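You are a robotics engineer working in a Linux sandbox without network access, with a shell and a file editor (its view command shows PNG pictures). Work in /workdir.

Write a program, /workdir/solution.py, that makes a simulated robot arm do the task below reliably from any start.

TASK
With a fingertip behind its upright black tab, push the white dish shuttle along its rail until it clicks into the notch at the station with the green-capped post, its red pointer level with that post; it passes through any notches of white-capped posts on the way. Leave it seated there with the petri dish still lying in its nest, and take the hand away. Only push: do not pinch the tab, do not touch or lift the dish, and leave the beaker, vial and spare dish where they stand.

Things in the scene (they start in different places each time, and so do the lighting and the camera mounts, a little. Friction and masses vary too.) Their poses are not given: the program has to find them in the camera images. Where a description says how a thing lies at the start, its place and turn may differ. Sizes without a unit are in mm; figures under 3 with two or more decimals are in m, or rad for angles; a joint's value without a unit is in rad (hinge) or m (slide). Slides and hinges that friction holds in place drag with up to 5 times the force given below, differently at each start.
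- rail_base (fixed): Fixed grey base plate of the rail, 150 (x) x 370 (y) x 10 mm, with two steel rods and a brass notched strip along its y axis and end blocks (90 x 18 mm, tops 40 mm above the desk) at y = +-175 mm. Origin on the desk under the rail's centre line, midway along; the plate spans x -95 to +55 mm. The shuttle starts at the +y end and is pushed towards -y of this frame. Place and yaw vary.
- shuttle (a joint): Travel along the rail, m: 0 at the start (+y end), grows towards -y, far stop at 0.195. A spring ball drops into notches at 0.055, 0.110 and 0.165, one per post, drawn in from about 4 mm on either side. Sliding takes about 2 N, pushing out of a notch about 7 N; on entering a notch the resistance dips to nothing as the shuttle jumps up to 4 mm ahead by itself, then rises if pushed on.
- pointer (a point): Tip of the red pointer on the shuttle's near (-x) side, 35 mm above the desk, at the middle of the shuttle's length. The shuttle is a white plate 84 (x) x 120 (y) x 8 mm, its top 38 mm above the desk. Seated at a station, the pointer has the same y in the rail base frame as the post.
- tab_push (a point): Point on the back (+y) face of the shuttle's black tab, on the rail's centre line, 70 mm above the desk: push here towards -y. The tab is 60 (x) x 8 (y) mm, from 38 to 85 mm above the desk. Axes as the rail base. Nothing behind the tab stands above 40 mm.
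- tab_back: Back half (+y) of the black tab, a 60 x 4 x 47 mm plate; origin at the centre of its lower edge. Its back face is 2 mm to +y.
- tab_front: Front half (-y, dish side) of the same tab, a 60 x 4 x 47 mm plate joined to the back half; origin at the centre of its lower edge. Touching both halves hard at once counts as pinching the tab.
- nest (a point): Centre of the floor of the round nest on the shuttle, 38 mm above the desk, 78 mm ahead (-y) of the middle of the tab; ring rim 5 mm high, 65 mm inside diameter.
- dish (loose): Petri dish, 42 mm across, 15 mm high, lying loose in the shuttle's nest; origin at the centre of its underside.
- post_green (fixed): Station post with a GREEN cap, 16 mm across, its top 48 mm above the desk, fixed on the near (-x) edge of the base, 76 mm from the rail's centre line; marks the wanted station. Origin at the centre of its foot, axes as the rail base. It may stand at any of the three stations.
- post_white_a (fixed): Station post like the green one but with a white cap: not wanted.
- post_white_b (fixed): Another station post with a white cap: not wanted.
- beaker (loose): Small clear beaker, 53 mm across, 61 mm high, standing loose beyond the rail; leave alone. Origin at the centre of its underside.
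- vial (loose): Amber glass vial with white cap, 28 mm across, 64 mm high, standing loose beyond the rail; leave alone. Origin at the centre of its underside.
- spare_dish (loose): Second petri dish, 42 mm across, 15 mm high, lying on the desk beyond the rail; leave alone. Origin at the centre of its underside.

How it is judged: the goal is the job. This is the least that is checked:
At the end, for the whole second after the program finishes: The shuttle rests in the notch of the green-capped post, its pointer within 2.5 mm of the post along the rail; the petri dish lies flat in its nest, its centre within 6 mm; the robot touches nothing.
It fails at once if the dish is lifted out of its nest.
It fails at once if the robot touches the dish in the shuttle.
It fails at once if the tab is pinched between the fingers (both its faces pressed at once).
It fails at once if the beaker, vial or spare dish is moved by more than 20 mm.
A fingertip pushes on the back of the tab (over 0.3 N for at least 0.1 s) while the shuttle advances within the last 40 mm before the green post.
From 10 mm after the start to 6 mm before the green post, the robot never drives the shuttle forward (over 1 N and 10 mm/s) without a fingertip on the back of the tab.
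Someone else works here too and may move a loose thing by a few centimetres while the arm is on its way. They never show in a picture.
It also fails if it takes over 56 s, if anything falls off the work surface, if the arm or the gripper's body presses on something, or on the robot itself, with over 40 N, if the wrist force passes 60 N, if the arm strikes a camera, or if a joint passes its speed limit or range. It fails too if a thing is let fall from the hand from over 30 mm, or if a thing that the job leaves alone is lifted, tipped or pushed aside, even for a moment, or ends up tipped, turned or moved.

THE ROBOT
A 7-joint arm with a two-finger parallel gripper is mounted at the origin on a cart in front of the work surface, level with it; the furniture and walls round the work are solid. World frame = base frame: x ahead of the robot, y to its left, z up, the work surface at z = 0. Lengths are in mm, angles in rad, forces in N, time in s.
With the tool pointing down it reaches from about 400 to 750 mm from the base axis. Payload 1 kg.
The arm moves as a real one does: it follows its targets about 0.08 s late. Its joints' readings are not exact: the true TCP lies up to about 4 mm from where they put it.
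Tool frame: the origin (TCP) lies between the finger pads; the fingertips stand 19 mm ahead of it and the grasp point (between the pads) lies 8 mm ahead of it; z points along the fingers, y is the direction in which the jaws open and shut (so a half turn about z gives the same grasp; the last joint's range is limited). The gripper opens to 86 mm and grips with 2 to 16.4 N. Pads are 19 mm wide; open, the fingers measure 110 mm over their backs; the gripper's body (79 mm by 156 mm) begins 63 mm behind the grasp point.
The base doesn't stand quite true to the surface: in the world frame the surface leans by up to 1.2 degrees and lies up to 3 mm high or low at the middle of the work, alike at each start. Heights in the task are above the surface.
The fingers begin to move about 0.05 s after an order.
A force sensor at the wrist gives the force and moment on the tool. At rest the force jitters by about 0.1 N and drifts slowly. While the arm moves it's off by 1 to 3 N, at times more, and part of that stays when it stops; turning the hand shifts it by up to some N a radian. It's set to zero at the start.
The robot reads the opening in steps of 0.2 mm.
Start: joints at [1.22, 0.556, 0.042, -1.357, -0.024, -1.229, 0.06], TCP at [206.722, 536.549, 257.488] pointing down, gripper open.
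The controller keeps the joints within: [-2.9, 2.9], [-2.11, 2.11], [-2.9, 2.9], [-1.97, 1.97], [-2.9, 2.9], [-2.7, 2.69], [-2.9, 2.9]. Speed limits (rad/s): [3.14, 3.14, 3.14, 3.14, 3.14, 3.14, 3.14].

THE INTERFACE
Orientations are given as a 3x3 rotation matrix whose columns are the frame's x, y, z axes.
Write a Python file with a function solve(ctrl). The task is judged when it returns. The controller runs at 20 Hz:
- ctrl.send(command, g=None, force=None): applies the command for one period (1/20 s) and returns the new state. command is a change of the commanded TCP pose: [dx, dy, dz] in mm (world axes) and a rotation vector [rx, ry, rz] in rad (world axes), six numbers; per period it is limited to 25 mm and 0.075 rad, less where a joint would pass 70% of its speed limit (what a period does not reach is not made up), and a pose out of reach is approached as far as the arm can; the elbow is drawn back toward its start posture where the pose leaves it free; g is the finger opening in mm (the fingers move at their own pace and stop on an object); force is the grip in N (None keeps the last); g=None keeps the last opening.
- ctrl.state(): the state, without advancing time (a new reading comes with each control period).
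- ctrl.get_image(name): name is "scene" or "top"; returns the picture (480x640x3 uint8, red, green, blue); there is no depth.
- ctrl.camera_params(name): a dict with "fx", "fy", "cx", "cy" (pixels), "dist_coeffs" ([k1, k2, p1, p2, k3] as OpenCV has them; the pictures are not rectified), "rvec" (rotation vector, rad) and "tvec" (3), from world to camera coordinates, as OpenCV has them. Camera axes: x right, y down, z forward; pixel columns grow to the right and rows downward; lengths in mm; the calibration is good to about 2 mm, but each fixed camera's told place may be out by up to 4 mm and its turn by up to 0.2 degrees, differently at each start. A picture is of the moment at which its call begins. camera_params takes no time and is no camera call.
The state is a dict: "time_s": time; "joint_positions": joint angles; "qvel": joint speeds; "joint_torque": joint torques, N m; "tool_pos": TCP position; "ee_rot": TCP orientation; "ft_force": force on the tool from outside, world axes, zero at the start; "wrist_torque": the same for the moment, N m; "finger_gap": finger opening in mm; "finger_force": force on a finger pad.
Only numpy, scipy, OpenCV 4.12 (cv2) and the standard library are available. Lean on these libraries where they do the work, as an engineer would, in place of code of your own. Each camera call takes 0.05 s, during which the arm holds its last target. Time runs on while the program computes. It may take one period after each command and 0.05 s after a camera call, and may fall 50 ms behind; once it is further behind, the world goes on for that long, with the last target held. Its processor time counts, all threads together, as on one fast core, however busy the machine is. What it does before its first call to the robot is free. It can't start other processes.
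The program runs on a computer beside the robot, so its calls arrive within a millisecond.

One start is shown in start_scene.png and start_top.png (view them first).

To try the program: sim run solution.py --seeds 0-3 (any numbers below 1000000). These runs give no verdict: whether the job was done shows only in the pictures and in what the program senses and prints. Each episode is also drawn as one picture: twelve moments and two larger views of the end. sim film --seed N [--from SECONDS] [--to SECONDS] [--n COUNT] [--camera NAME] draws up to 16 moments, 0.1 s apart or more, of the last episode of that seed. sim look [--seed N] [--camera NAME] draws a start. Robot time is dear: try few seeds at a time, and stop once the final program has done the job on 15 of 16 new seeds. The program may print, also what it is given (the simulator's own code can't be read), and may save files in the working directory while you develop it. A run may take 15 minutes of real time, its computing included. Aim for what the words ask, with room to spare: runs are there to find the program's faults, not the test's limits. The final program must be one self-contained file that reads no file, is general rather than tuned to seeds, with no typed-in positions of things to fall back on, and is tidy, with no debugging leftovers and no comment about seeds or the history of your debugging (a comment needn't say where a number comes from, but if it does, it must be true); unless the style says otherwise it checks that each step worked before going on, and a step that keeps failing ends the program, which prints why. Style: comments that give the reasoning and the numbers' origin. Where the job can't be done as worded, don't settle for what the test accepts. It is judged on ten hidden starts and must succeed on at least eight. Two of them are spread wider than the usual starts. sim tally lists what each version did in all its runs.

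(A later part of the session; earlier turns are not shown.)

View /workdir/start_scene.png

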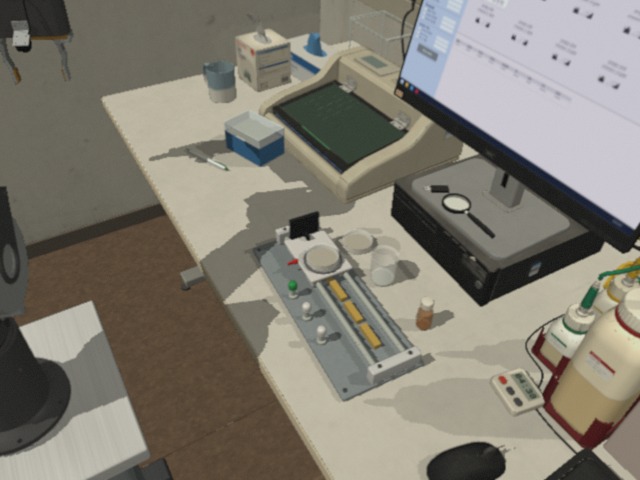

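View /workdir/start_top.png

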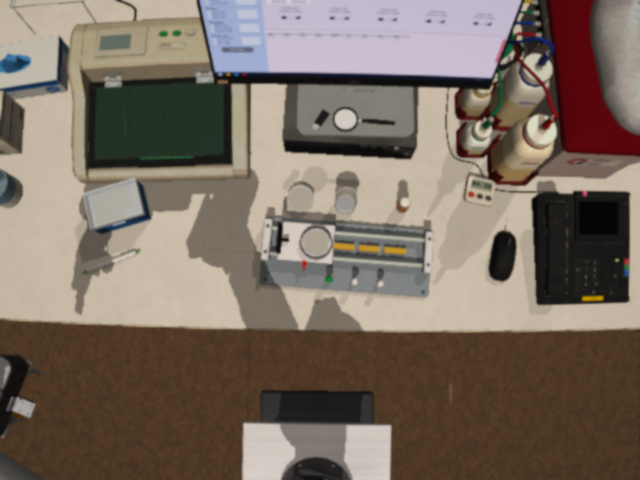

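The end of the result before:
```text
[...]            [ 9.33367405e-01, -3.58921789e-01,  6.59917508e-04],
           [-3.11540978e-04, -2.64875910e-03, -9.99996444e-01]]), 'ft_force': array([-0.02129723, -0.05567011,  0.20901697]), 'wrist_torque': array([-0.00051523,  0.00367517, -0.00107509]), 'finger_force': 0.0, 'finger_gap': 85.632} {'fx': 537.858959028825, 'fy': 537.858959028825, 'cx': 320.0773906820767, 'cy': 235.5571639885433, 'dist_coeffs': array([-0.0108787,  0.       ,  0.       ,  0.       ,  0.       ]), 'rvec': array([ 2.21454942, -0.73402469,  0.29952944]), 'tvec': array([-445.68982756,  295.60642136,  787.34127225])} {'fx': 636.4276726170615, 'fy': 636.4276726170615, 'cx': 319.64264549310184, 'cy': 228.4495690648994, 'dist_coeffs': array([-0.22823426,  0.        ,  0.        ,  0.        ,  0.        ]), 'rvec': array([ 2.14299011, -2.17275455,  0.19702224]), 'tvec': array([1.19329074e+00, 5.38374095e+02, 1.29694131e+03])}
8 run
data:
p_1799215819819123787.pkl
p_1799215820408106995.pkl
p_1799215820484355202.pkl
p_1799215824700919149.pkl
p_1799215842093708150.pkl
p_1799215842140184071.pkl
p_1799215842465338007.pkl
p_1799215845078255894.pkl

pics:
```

```bash
cd /workdir; cat > v.py <<'E'
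import pickle,glob,cv2,numpy as np
from scipy.spatial.transform import Rotation as R
fs=sorted(glob.glob('data/p_*'))
D=[pickle.load(open(f,'rb')) for f in fs]
for n,box in (('top',(220,160,460,340)),('scene',(220,190,500,420))):
    t=[cv2.resize(d[n][0][box[1]:box[3],box[0]:box[2]],None,fx=2,fy=2,interpolation=cv2.INTER_CUBIC) for d in D]
    t.append(t[0]*0)
    cv2.imwrite(f'm_{n}.png',np.vstack([np.hstack(t[i:i+3]) for i in (0,3,6)])[...,::-1])
    p=D[0][n+'_p']; print(-R.from_rotvec(p['rvec']).inv().apply(p['tvec']), np.std(D[0][n][0].astype(float)-D[0][n][1]))
a=cv2.imread('start_top.png')[190:320,245:450]; b=cv2.imread('start_scene.png')[195:410,240:445]
cv2.imwrite('z.png',cv2.resize(a,None,fx=6,fy=6,interpolation=cv2.INTER_CUBIC))
cv2.imwrite('z2.png',cv2.resize(b,None,fx=5,fy=5,interpolation=cv2.INTER_CUBIC))
E
python3 v.py
```

View /workdir/m_top.png

View /workdir/m_scene.png

View /workdir/z.png

View /workdir/z2.png

```text
[ 336.77566768   27.89233827 1366.17421726] 0.6737721569638472
[ 174.16546401 -564.45209817  748.61085268] 1.7333069450442828
```

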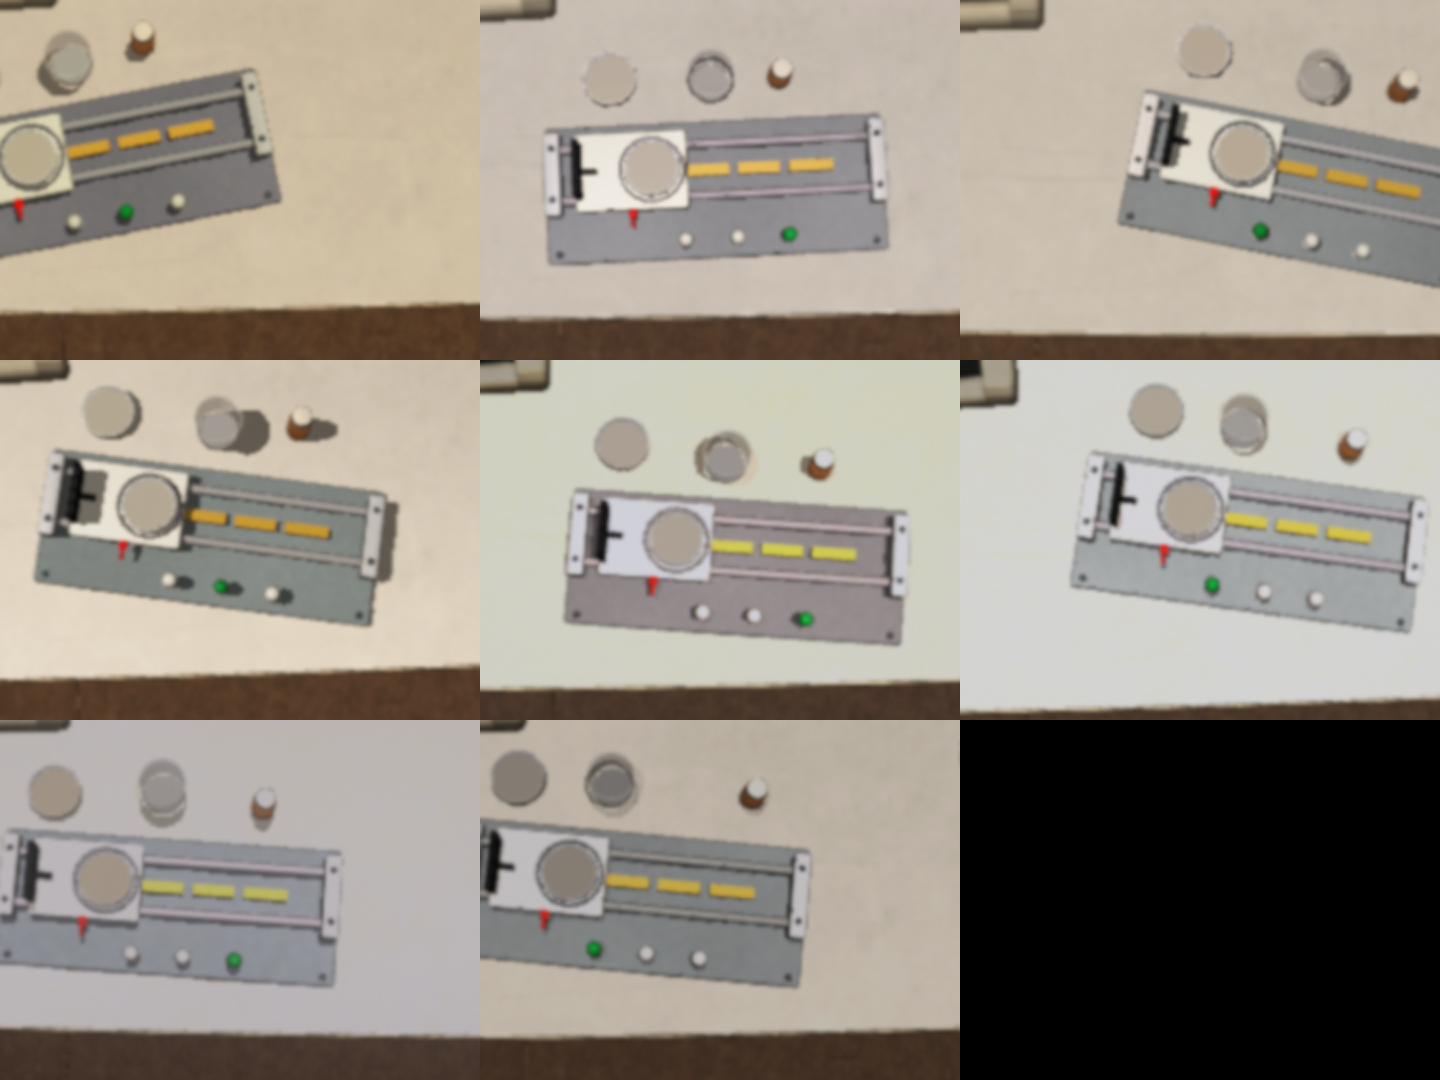

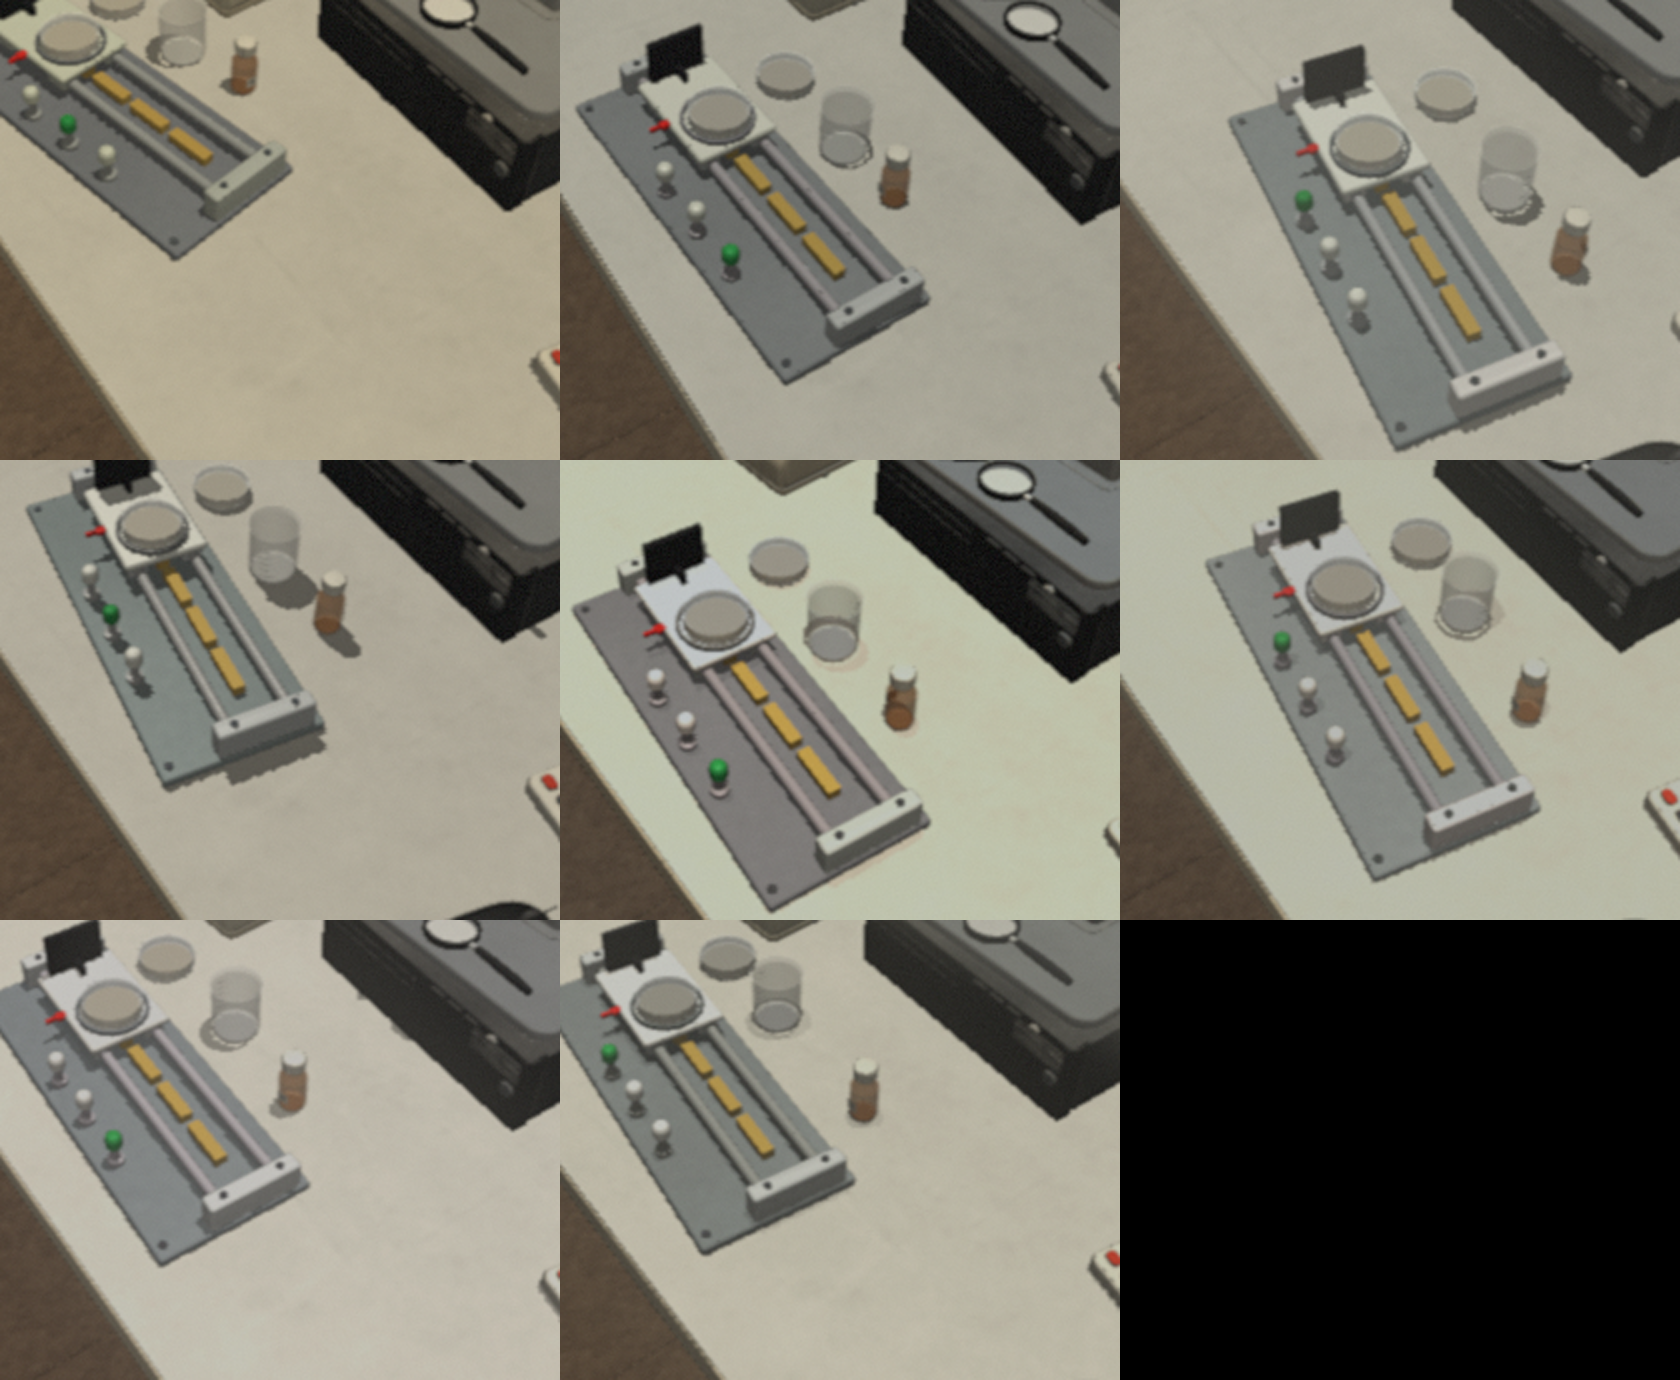

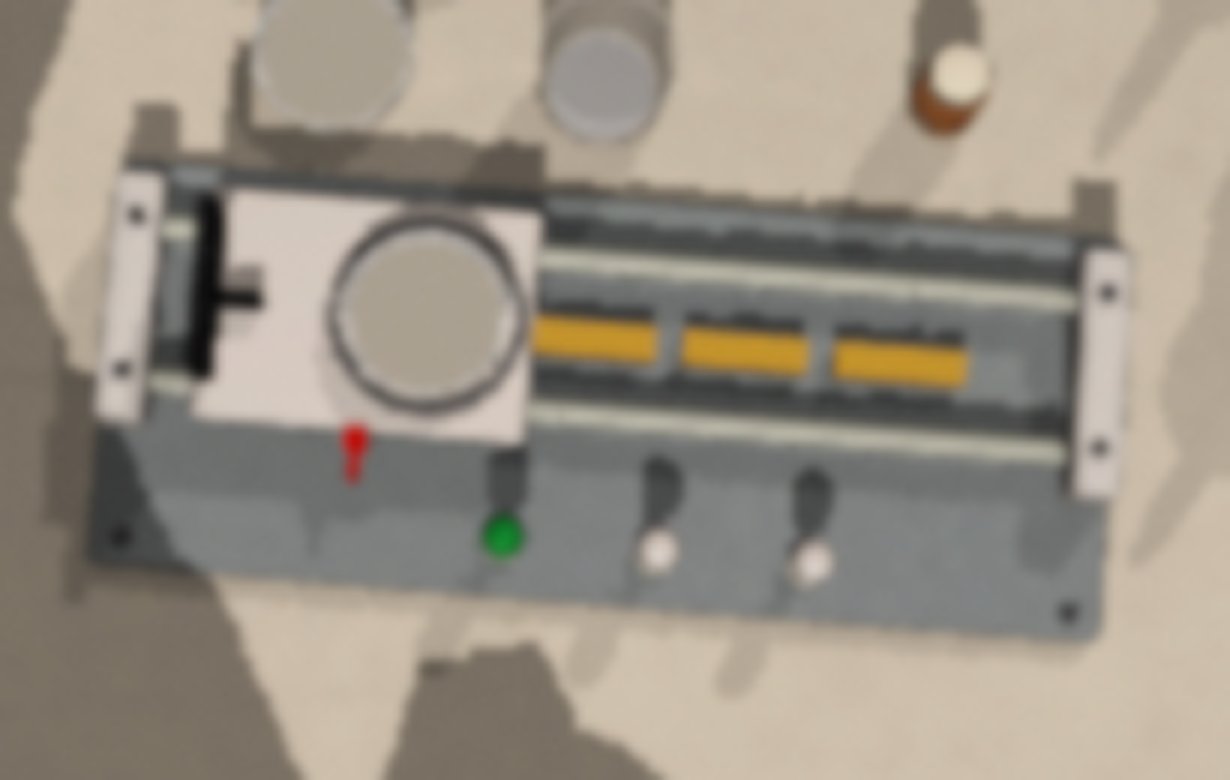

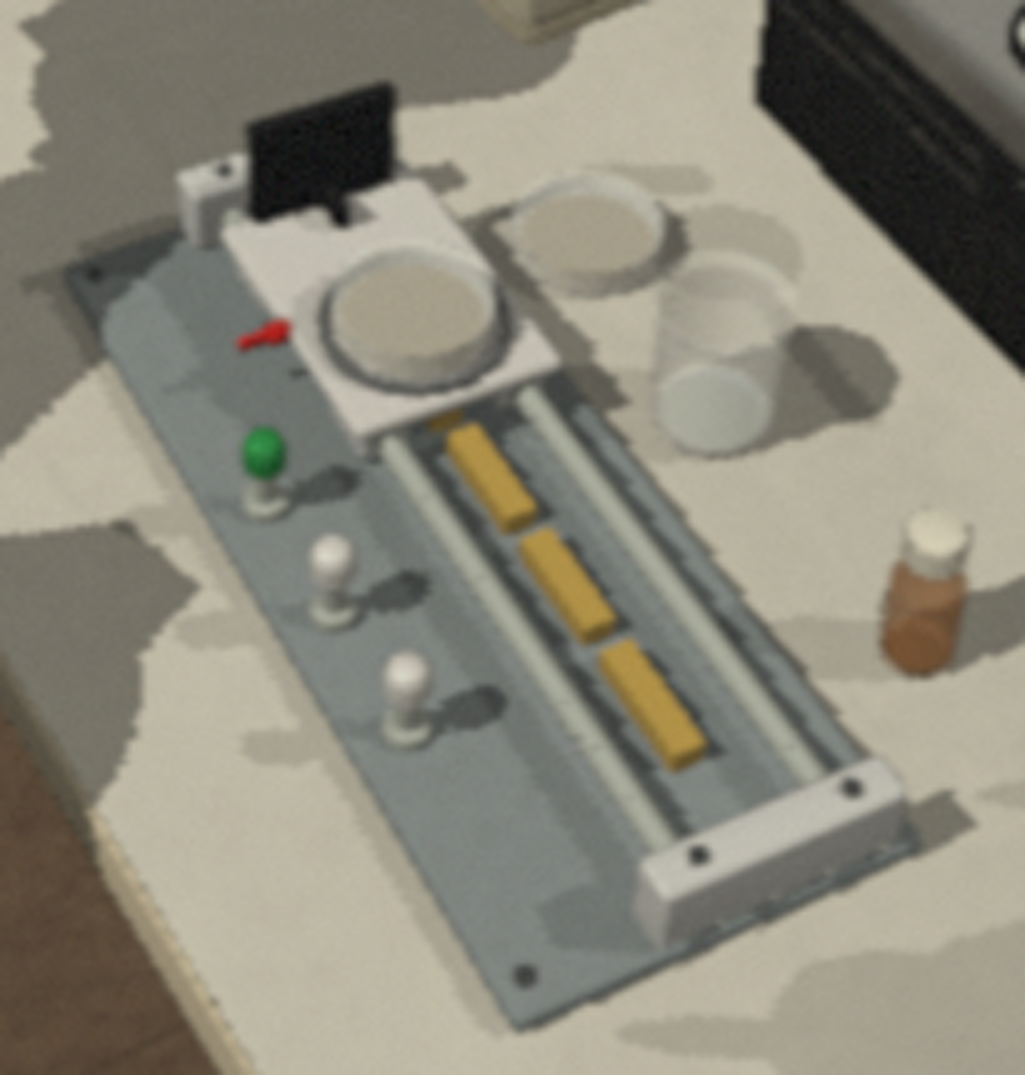

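```bash
cd /workdir; cat > t.py <<'E'
import pickle,glob,cv2,numpy as np
from scipy.spatial.transform import Rotation as R
np.set_printoptions(precision=1,suppress=True,linewidth=170)
D=[pickle.load(open(f,'rb')) for f in sorted(glob.glob('data/p_*'))]
def maps(im):
    r,g,b=im.astype(np.float32).transpose(2,0,1)
    s=r+g+b+30
    return dict(red=(r-np.maximum(g,b))/s, green=(g-np.maximum(r,b))/s, brass=(np.minimum(r,g)-b)/s)
rows=[]
for n,box in (('top',(190,160,470,340)),('scene',(200,170,480,420))):
  rows=[]
  for d in D[:6]:
    m=maps(np.mean(d[n],0))
    rows.append(np.hstack([np.clip(m[k][box[1]:box[3],box[0]:box[2]]/v,0,1)*255 for k,v in (('red',.5),('green',.4),('brass',.35))]))
  cv2.imwrite(f'c_{n}.png',np.hstack([np.vstack(rows[:3]),np.vstack(rows[3:])]))
E
python3 t.py
```

View /workdir/c_top.png

View /workdir/c_scene.png

```text
[ WARN:0@0.575] global loadsave.cpp:1063 imwrite_ Unsupported depth image for selected encoder is fallbacked to CV_8U.
```

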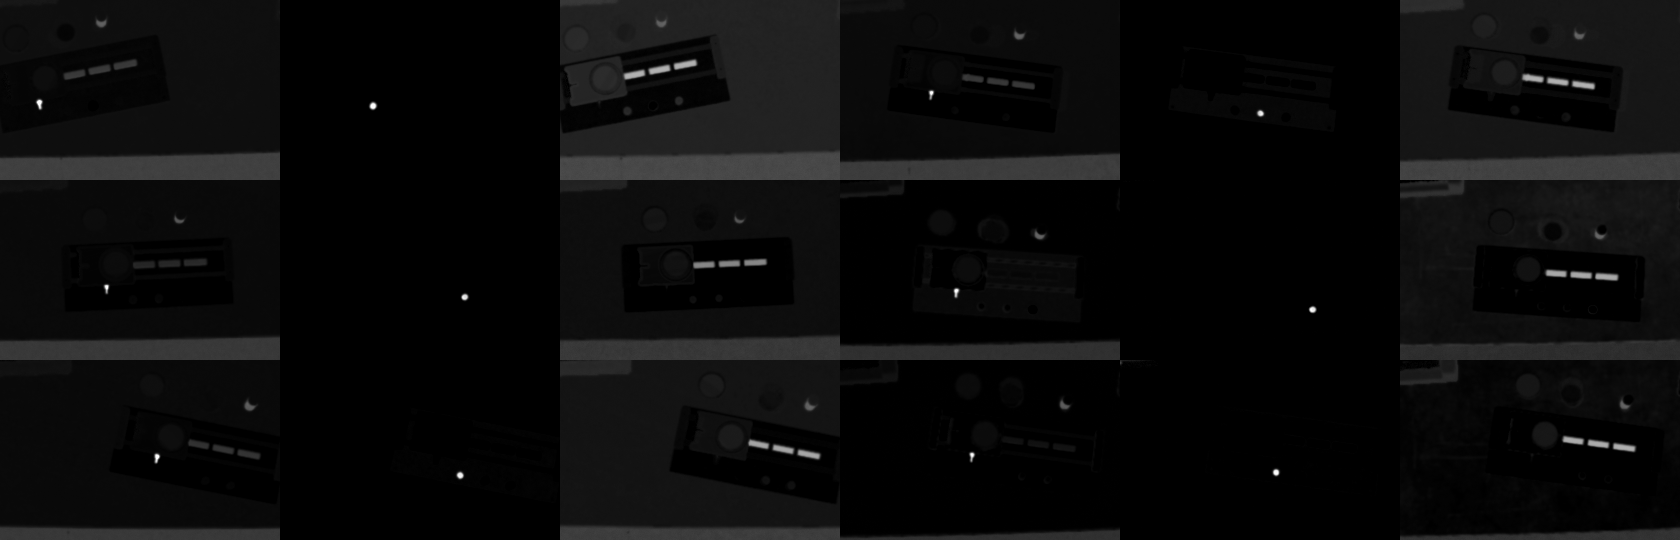

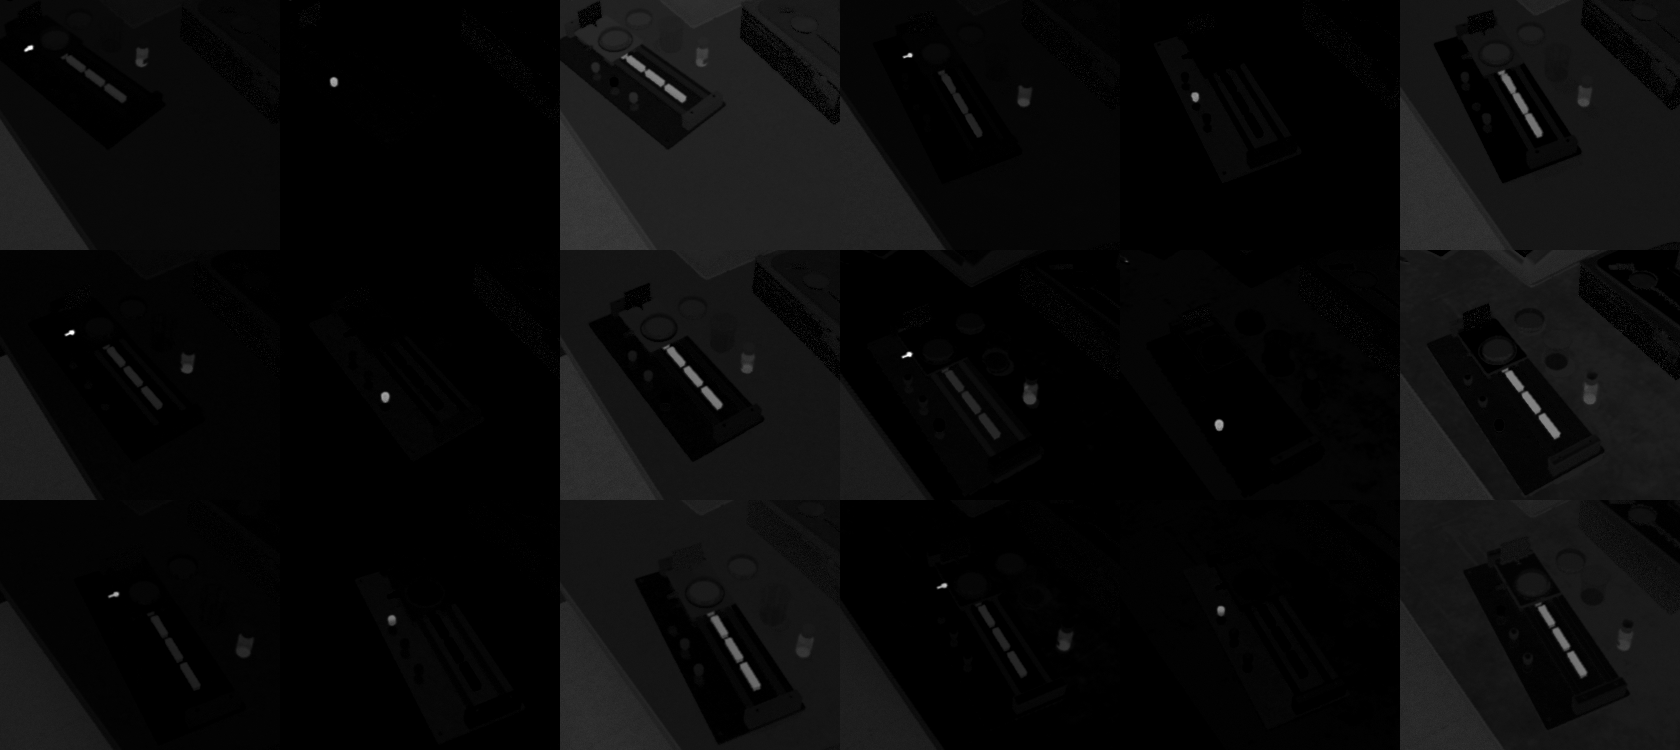

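```bash
cd /workdir; cat > t2.py <<'E'
import pickle,glob,cv2,numpy as np
from scipy import ndimage as ni
np.set_printoptions(precision=1,suppress=True,linewidth=190)
D=[pickle.load(open(f,'rb')) for f in sorted(glob.glob('data/p_*'))]
class Cam:
    def __init__(s,p):
        s.K=np.array([[p['fx'],0,p['cx']],[0,p['fy'],p['cy']],[0,0,1]]);s.d=np.array(p['dist_coeffs']);s.r=np.array(p['rvec']);s.t=np.array(p['tvec'])
        s.R=cv2.Rodrigues(s.r)[0];s.c=-s.R.T@s.t
    def ray(s,uv):
        n=cv2.undistortPoints(np.array(uv,float).reshape(-1,1,2),s.K,s.d).reshape(-1,2)
        return np.c_[n,np.ones(len(n))]@s.R
    def plane(s,uv,z):
        r=s.ray(uv); return s.c+r*((z-s.c[2])/r[:,2])[:,None]
def chroma(im,k):
    r,g,b=im.astype(np.float32).transpose(2,0,1)
    c=dict(red=r-np.maximum(g,b),green=g-np.maximum(r,b),brass=np.minimum(r,g)-b)[k]
    return c,c/(r+g+b+30)
def blobs(im,k,th):
    c,n=chroma(im,k); l,N=ni.label(n>th); o=[]
    for i,sl in enumerate(ni.find_objects(l)):
        m=l==i+1
        a=m.sum()
        if a<6 or a>400: continue
        m=ni.binary_dilation(m,iterations=2)
        w=np.clip(c-0.25*c[m].max(),0,None)*m
        y,x=ni.center_of_mass(w); o.append((x,y,a,n[m].max()))
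    return np.array(o)
def tri(C,uv):
    A=0;b=0
    for c,u in zip(C,uv):
        r=c.ray(u)[0];r/=np.linalg.norm(r);P=np.eye(3)-np.outer(r,r);A=A+P;b=b+P@c.c
    return np.linalg.solve(A,b)
if __name__=='__main__':
  for d in D:
    C=[Cam(d[n+'_p']) for n in('top','scene')]; I=[np.mean(d[n],0) for n in('top','scene')]
    F={}
    for k,th,z in(('red',.25,35),('green',.14,40)):
        B=[blobs(i,k,th) for i in I]; P=[c.plane(b[:,:2],z) for c,b in zip(C,B)]
        dd=np.linalg.norm(P[0][:,None]-P[1][None],axis=2);i,j=np.unravel_index(dd.argmin(),dd.shape)
        F[k]=(P[0][i],P[1][j]);print(k,len(B[0]),len(B[1]),np.sort(dd.ravel())[:2],B[0][i][2:]*[1,100],B[1][j][2:]*[1,100],tri(C,[B[0][i,:2],B[1][j,:2]]),P[1][j]-P[0][i])
    for q in (0,1):
        c,n=chroma(I[q],'brass');y,x=np.nonzero(n>.13);P=C[q].plane(np.c_[x,y],15)
        p=F['red'][q];rel=P-p;m=(rel[:,0]>10)&(rel[:,1]<-65)&(rel[:,1]>-230)
        g=F['green'][q]-p;k=round(np.linalg.norm(g)/55.5-.05)
        yaw=np.arctan2(g[1],g[0])-np.arctan2(-55*k,-26)
        Rz=np.array([[np.cos(yaw),-np.sin(yaw)],[np.sin(yaw),np.cos(yaw)]]);L=rel[:,:2]@Rz
        m=(abs(L[:,0]-50)<22)&(L[:,1]<-65)&(L[:,1]>-240)
        f=np.polyfit(L[m,1],L[m,0],1,w=np.sqrt(c[y,x][m]));yaw2=yaw-np.arctan(f[0])
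        Rz=np.array([[np.cos(yaw2),-np.sin(yaw2)],[np.sin(yaw2),np.cos(yaw2)]]);L=rel[:,:2]@Rz
        print('   ',k,'yaw %.2f %.2f'%((np.degrees(yaw)+180)%360-180,(np.degrees(yaw2)+180)%360-180),'green',g[:2]@Rz+[0,55*k],'brass x %.1f'%L[m,0].mean(),L[m,1].min().round())
        if q==0:
            gr=I[0].mean(2);yy,xx=np.nonzero(gr<50);T=(C[0].plane(np.c_[xx,yy],65)-p)[:,:2]@Rz
            m=(abs(T[:,0]-50)<35)&(abs(T[:,1]-55)<12)&(abs(T[:,0]-50)>8); print('      tab',T[m].mean(0) if m.any() else None)
E
python3 t2.py
```

```text
red 12 14 [ 4.9 13.6] [31.  72.2] [30. 52.] [462.4 200.7  34.9] [ 4.7 -1.5  0. ]
green 10 6 [ 5.7 87.9] [40.  43.3] [59.  26.6] [455.4  87.2  39.8] [ 5.4 -1.9  0. ]
    2 yaw 9.57 10.29 green [-27.5  -0.1] brass x 48.2 -218.0
      tab [45.  57.1]
    2 yaw 9.94 10.29 green [-26.9  -0.7] brass x 48.7 -221.0
red 13 12 [5.7 7.8] [19. 56.] [28.  52.2] [458.6  69.7  41. ] [0.1 5.7 0. ]
green 9 1 [  7.  485.9] [34.  37.9] [66.  25.4] [436.3 -95.9  48.5] [1.4 6.9 0. ]
    3 yaw 1.24 1.96 green [-28.2  -0.6] brass x 47.8 -217.0
      tab [47.7 56.3]
    3 yaw 1.64 2.15 green [-27.4   0.6] brass x 48.3 -219.0
red 9 3 [ 5.9 12.6] [29. 66.] [18.  34.7] [499.1 -26.6  40.8] [-0.6  5.9  0. ]
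green 8 1 [  7.3 449.5] [37.  38.8] [26.  18.5] [460.7 -74.7  47.6] [-0.3  7.2  0. ]
    1 yaw -13.01 -11.19 green [-28.2  -0. ] brass x 48.1 -219.0
      tab [46.5 55.9]
    1 yaw -13.60 -11.09 green [-28.2   1.5] brass x 48.0 -218.0
red 10 8 [ 7.7 13.1] [19.  58.5] [21.  43.2] [490.1 102.7  39.3] [-4.9  5.9  0. ]
green 13 1 [  7.5 408. ] [33.  38.4] [51.  23.6] [444.4  -0.9  45.5] [-3.9  6.4  0. ]
    2 yaw -10.67 -9.33 green [-28.7   0.1] brass x 47.7 -220.0
      tab [45.6 56.5]
    2 yaw -10.27 -9.26 green [-27.9   0.7] brass x 48.2 -221.0
red 16 12 [5.  8.1] [25.  53.7] [34. 52.] [460.7  44.3  40.1] [3.5 3.7 0. ]
green 7 1 [  6.1 542.7] [36. 40.] [72.  26.7] [ 419.5 -117.6   47. ] [4.4 4.3 0. ]
    3 yaw -5.37 -5.00 green [-27.2  -0.6] brass x 48.7 -218.0
      tab [47.2 57.2]
    3 yaw -5.10 -4.54 green [-27.6   0.3] brass x 48.4 -220.0
red 15 11 [3.4 4.6] [12.  32.8] [11.  29.5] [ 691.2 -477.1   32.5] [-3.3  0.4  0. ]
green 9 1 [  5.9 451.4] [35.  40.1] [36.  20.8] [473.  -45.2  46.6] [4.  4.4 0. ]
Traceback (most recent call last):
  File "/workdir/t2.py", line 48, in <module>
    f=np.polyfit(L[m,1],L[m,0],1,w=np.sqrt(c[y,x][m]));yaw2=yaw-np.arctan(f[0])
TypeError: expected non-empty vector for x
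```

```bash
cd /workdir; cat > vis.py <<'E'
"""Push the dish shuttle along its rail into the notch at the green-capped post.

Lengths are in mm, forces in N. "Rail frame": x across the rail (away from the posts),
y along it (the shuttle travels towards -y), origin under the pointer's start position
on the centre line.
"""
import cv2
import numpy as np
from scipy import ndimage
from scipy.spatial.transform import Rotation

PERIOD = 0.05
CAMERAS = ("top", "scene")

# Geometry from the task description.
STATIONS = np.array([55.0, 110.0, 165.0])
POST_X = -76.0
POINTER_Z = 35.0
FINGERTIP = 19.0            # fingertips ahead of the TCP
# Geometry measured in the camera pictures.
POINTER_X = -48.0           # centroid of the red part
CAP_Z = 41.0                # centroid of the green cap
BRASS_Z = 15.0
BRASS_Y = (-215.0, -70.0)   # stretch of the strip that the shuttle leaves in view at the start
TAB_BACK_Y = 60.0

# Least colour excess, as a share of brightness: about half of what each part shows.
COLOUR_LIMIT = {"red": 0.22, "green": 0.11, "brass": 0.12}


class Failure(Exception):
    """A step did not work; the message says why."""


class View:
    """One camera's picture (averaged against noise) with its calibration."""

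    def __init__(self, ctrl, name, shots=2):
        p = ctrl.camera_params(name)
        self.K = np.array([[p["fx"], 0, p["cx"]], [0, p["fy"], p["cy"]], [0, 0, 1.0]])
        self.dist = np.asarray(p["dist_coeffs"], float)
        self.rvec = np.asarray(p["rvec"], float)
        self.tvec = np.asarray(p["tvec"], float)
        self.rot = cv2.Rodrigues(self.rvec)[0]
        self.centre = -self.rot.T @ self.tvec
        self.image = sum(ctrl.get_image(name).astype(np.float32) for _ in range(shots)) / shots

    def project(self, points):
        points = np.asarray(points, float).reshape(-1, 3)
        return cv2.projectPoints(points, self.rvec, self.tvec, self.K, self.dist)[0].reshape(-1, 2)

    def on_plane(self, pixels, z):
        """World points at height z that the pixels show."""
        pixels = np.asarray(pixels, float).reshape(-1, 1, 2)
        flat = cv2.undistortPoints(pixels, self.K, self.dist).reshape(-1, 2)
        rays = np.c_[flat, np.ones(len(flat))] @ self.rot
        return self.centre + rays * ((z - self.centre[2]) / rays[:, 2])[:, None]

    def colour(self, name):
        """Colour excess per pixel: raw (for centroids) and relative (proof against shadow)."""
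        r, g, b = cv2.split(self.image)
        if name == "red":
            excess = r - np.maximum(g, b)
        elif name == "green":
            excess = g - np.maximum(r, b)
        else:
            excess = np.minimum(r, g) - b
        return excess, excess / (r + g + b + 30)    # the 30 mutes noise in black areas

    def spots(self, name, z):
        """World positions, at height z, of all small spots of that colour."""
        excess, share = self.colour(name)
        _, labels, stats, _ = cv2.connectedComponentsWithStats(
            (share > COLOUR_LIMIT[name]).astype(np.uint8))
        pixels = []
        for i, (x, y, w, h, area) in enumerate(stats):
            if i == 0 or not 6 <= area <= 250:
                continue
            x0, y0 = max(x - 2, 0), max(y - 2, 0)
            box = np.s_[y0:y + h + 2, x0:x + w + 2]
            near = ndimage.binary_dilation(labels[box] == i, iterations=2)
            weight = near * np.clip(excess[box] - 0.25 * excess[box][near].max(), 0, None)
            row, col = ndimage.center_of_mass(weight)
            pixels.append((x0 + col, y0 + row))
        return self.on_plane(pixels, z) if pixels else np.empty((0, 3))


def nearest(points, to, within):
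    """The point closest to `to`, or None if there is none within the distance."""
    distance = np.linalg.norm(points - to, axis=1)
    return points[distance.argmin()] if len(points) and distance.min() < within else None


def turn(yaw):
    return Rotation.from_euler("z", yaw).as_matrix()


def triangulate(views, points):
    """Least-squares crossing of the sight lines from each camera through its point."""
    lhs, rhs = np.zeros((3, 3)), np.zeros(3)
    for view, point in zip(views, points):
        ray = (point - view.centre) / np.linalg.norm(point - view.centre)
        across = np.eye(3) - np.outer(ray, ray)
        lhs += across
        rhs += across @ view.centre
    return np.linalg.solve(lhs, rhs)


class Rail:
    """The rail's pose and the wanted station, found with the shuttle at its start."""

    def __init__(self, views):
        top, scene = views
        pointer, cap, self.goal, yaw = self._match(top, scene)
        self.axes = turn(self._strip_yaw(top, pointer[0], yaw))
        from_pointer = triangulate(views, pointer) - self.axes @ [POINTER_X, 0, POINTER_Z]
        from_cap = triangulate(views, cap) - self.axes @ [POST_X, -self.goal, CAP_Z]
        self.origin = (from_pointer + from_cap) / 2
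        self.forward = -self.axes[:, 1]

    def world(self, x, y, z):
        return self.origin + self.axes @ [x, y, z]

    @staticmethod
    def _match(top, scene):
        """Pick the pointer and the cap out of the desk's many red and green things.

        The right pair shows in both cameras, is a station's distance apart and has the
        brass strip running beside it.
        """
        def in_both(name, z):
            others = scene.spots(name, z)
            pairs = [(p, nearest(others, p, 25.0)) for p in top.spots(name, z)]
            return [pair for pair in pairs if pair[1] is not None]

        brass = top.colour("brass")[1] > COLOUR_LIMIT["brass"]
        brass = cv2.dilate(brass.astype(np.uint8), np.ones((3, 3), np.uint8))
        strip = np.array([[-POINTER_X, y, BRASS_Z - POINTER_Z] for y in np.linspace(*BRASS_Y, 30)])
        caps, best, best_score = in_both("green", CAP_Z), None, 0.4
        for pointer in in_both("red", POINTER_Z):
            for cap in caps:
                offset = (cap[0] - pointer[0])[:2]
                misfit = np.abs(np.hypot(STATIONS, POST_X - POINTER_X) - np.linalg.norm(offset))
                if misfit.min() > 8.0:
                    continue
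                goal = STATIONS[misfit.argmin()]
                yaw = np.arctan2(offset[1], offset[0]) - np.arctan2(-goal, POST_X - POINTER_X)
                u, v = top.project(pointer[0] + strip @ turn(yaw).T).T
                score = ndimage.map_coordinates(brass, [v, u], order=0).mean() - 0.02 * misfit.min()
                if score > best_score:
                    best, best_score = (pointer, cap, goal, yaw), score
        if best is None:
            raise Failure("no red pointer and green post beside a brass strip in the pictures")
        return best

    @staticmethod
    def _strip_yaw(top, pointer, yaw):
        """Refine the yaw with a line through the brass strip, the longest clear feature."""
        excess, share = top.colour("brass")
        v, u = np.nonzero(share > COLOUR_LIMIT["brass"])
        x, y, _ = ((top.on_plane(np.c_[u, v], BRASS_Z) - pointer) @ turn(yaw)).T
        on = (np.abs(x + POINTER_X) < 18) & (y > BRASS_Y[0]) & (y < BRASS_Y[1])
        slope = np.polyfit(y[on], x[on], 1, w=np.sqrt(excess[v, u][on]))[0]
        return yaw - np.arctan(slope)

    def shortfall(self, view, travel):
        """How far the pointer is short of the green post, or None if either is hidden.

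        Both are measured in one picture, so the camera's pose error drops out.
        """
        found = []
        for name, x, y, z in (("red", POINTER_X, -travel, POINTER_Z),
                              ("green", POST_X, -self.goal, CAP_Z)):
            expected = self.world(x, y, z)
            found.append(nearest(view.spots(name, expected[2]), expected, 25.0))
        if found[0] is None or found[1] is None:
            return None
        return float((found[1] - found[0]) @ self.forward)
E
cat > t3.py <<'E'
from vis import *
import pickle,glob,time
from t2 import Cam,tri
np.set_printoptions(precision=1,suppress=True,linewidth=190)
class F:
    def __init__(s,d): s.d=d;s.i=0
    def camera_params(s,n): return s.d[n+'_p']
    def get_image(s,n): s.i+=1; return s.d[n][s.i%3]
for f in sorted(glob.glob('data/p_*')):
    d=pickle.load(open(f,'rb'));c=F(d);t=time.time();V=[View(c,n) for n in CAMERAS];r=Rail(V);t=time.time()-t
    print(r.origin,r.goal,np.degrees(np.arctan2(r.axes[1,0],r.axes[0,0])).round(2),np.array([r.shortfall(v,0)-r.goal for v in V]),round(t,3))
C=[Cam(d[n+'_p']) for n in CAMERAS]
print(tri(C,[(215,82),(395,93)]),tri(C,[(490,85),(632,248)]))
E
python3 t3.py
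cat vis.py > exp1.py; cat >> exp1.py <<'E'

import pickle,time
def move(ctrl,pos,rot,T,g=None):
    s=ctrl.state();dp=pos-s['tool_pos'];dr=Rotation.from_matrix(rot@s['ee_rot'].T).as_rotvec()
    n=int(T/PERIOD);u=np.linspace(0,1,n+1);w=np.diff(10*u**3-15*u**4+6*u**5)
    for k in w: ctrl.send(np.r_[dp,dr]*k,g)
    for _ in range(5): ctrl.send(np.zeros(6))
def solve(ctrl):
    V=[View(ctrl,n) for n in CAMERAS];r=Rail(V)
    rot=np.c_[r.axes[:,1],r.axes[:,0],[0,0,-1]]
    move(ctrl,r.world(0,TAB_BACK_Y+30,220),rot,2.5,0)
    p=r.world(0,TAB_BACK_Y+30,64+19)
    move(ctrl,p,rot,1.6);print(ctrl.state()['tool_pos']-p)
    move(ctrl,p,rot,.4);print(ctrl.state()['tool_pos']-p,ctrl.state()['joint_positions'],r.goal)
    L=[];I=[];cmd=0
    for i in range(int((r.goal+20+12)/.4)):
        s=ctrl.send(np.r_[r.forward*.4,0,0,0]);cmd+=.4
        x=(s['tool_pos']-p)@r.forward
        sf=np.nan
        if i%2==0 and 0:
            pass
        L.append([s['time_s'],cmd,x,*(s['ft_force']@r.axes),*((s['tool_pos']-p)@r.axes)])
        if i%25==0 or (abs(cmd-20-r.goal)<12 and i%4==0):
            v=View(ctrl,'scene',1);sf=r.shortfall(v,max(x-20,0));x=(ctrl.state()['tool_pos']-p)@r.forward
            I.append((cmd,x,sf,v.image.astype(np.uint8)))
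    top=ctrl.get_image('top')
    pickle.dump((np.array(L),I,r.goal,top),open('/workdir/data/e_%d.pkl'%r.origin[1],'wb'))
E
sim run exp1.py --seeds 1-3; ls data pics
```

```text
[510.1 209.2  -0.6] 110.0 10.29 [0.2 1.6] 0.126
[506.7  71.4   6.7] 165.0 1.92 [-0.3 -1.3] 0.051
[546.  -35.6   5.8] 55.0 -11.16 [-0.3 -0.4] 0.083
[537.3  95.1   4.4] 110.0 -9.33 [-0.4 -0.5] 0.05
[509.   40.2   5.5] 165.0 -4.96 [-0.2 -0.7] 0.049
[556.9  -3.9   5.4] 55.0 -9.72 [-0.4 -0.5] 0.048
[512.3 130.5   9. ] 165.0 -2.62 [-0.8 -1.4] 0.043
[524.1 132.2   2.9] 55.0 -6.09 [ 0.  -1.1] 0.043
[836.5 178.2 197.2] [ 823.  -370.5  183.4]
seed 1: ran (26.0 s)
  peaks (forces smoothed over 0.04 s; joint_speed as a share of its limit): {'wrist_N': 10.73, 'joint_speed': 0.29}
  printed:
    [-0.12279648 -0.04963611  0.24925784]
    [-0.84368206 -0.54395921 -0.85016626] [ 0.56756101  0.76244065  0.02719892 -1.54675898 -0.02525982 -0.83479944
     -1.14641893] 110.0
seed 2: ran (26.0 s)
  peaks (forces smoothed over 0.04 s; joint_speed as a share of its limit): {'wrist_N': 10.04, 'joint_speed': 0.28}
  printed:
    [ 0.32503488 -0.35160231 -0.03083122]
    [-0.23781392 -0.52976772 -0.34208325] [ 0.35665875  0.76706114  0.00979418 -1.51863223 -0.0093802  -0.85695281
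     -1.03684024] 110.0
seed 3: ran (33.15 s)
  peaks (forces smoothed over 0.04 s; joint_speed as a share of its limit): {'wrist_N': 14.21, 'joint_speed': 0.33}
  printed:
    [ 0.49436225 -0.03014544  0.07910507]
    [-0.37501327 -0.27534043 -0.17312599] [ 0.37347064  0.68733693 -0.02726044 -1.68994243  0.02492835 -0.76546023
     -1.26963805] 165.0
seed 1 drawn, picture: /workdir/pics/film_11_1.png
seed 2 drawn, picture: /workdir/pics/film_11_2.png
seed 3 drawn, picture: /workdir/pics/film_11_3.png
3 run
data:
e_209.pkl
e_71.pkl
e_95.pkl
p_1799215819819123787.pkl
p_1799215820408106995.pkl
p_1799215820484355202.pkl
p_1799215824700919149.pkl
p_1799215842093708150.pkl
p_1799215842140184071.pkl
p_1799215842465338007.pkl
p_1799215845078255894.pkl

pics:
film_11_1.png
film_11_2.png
film_11_3.png
```

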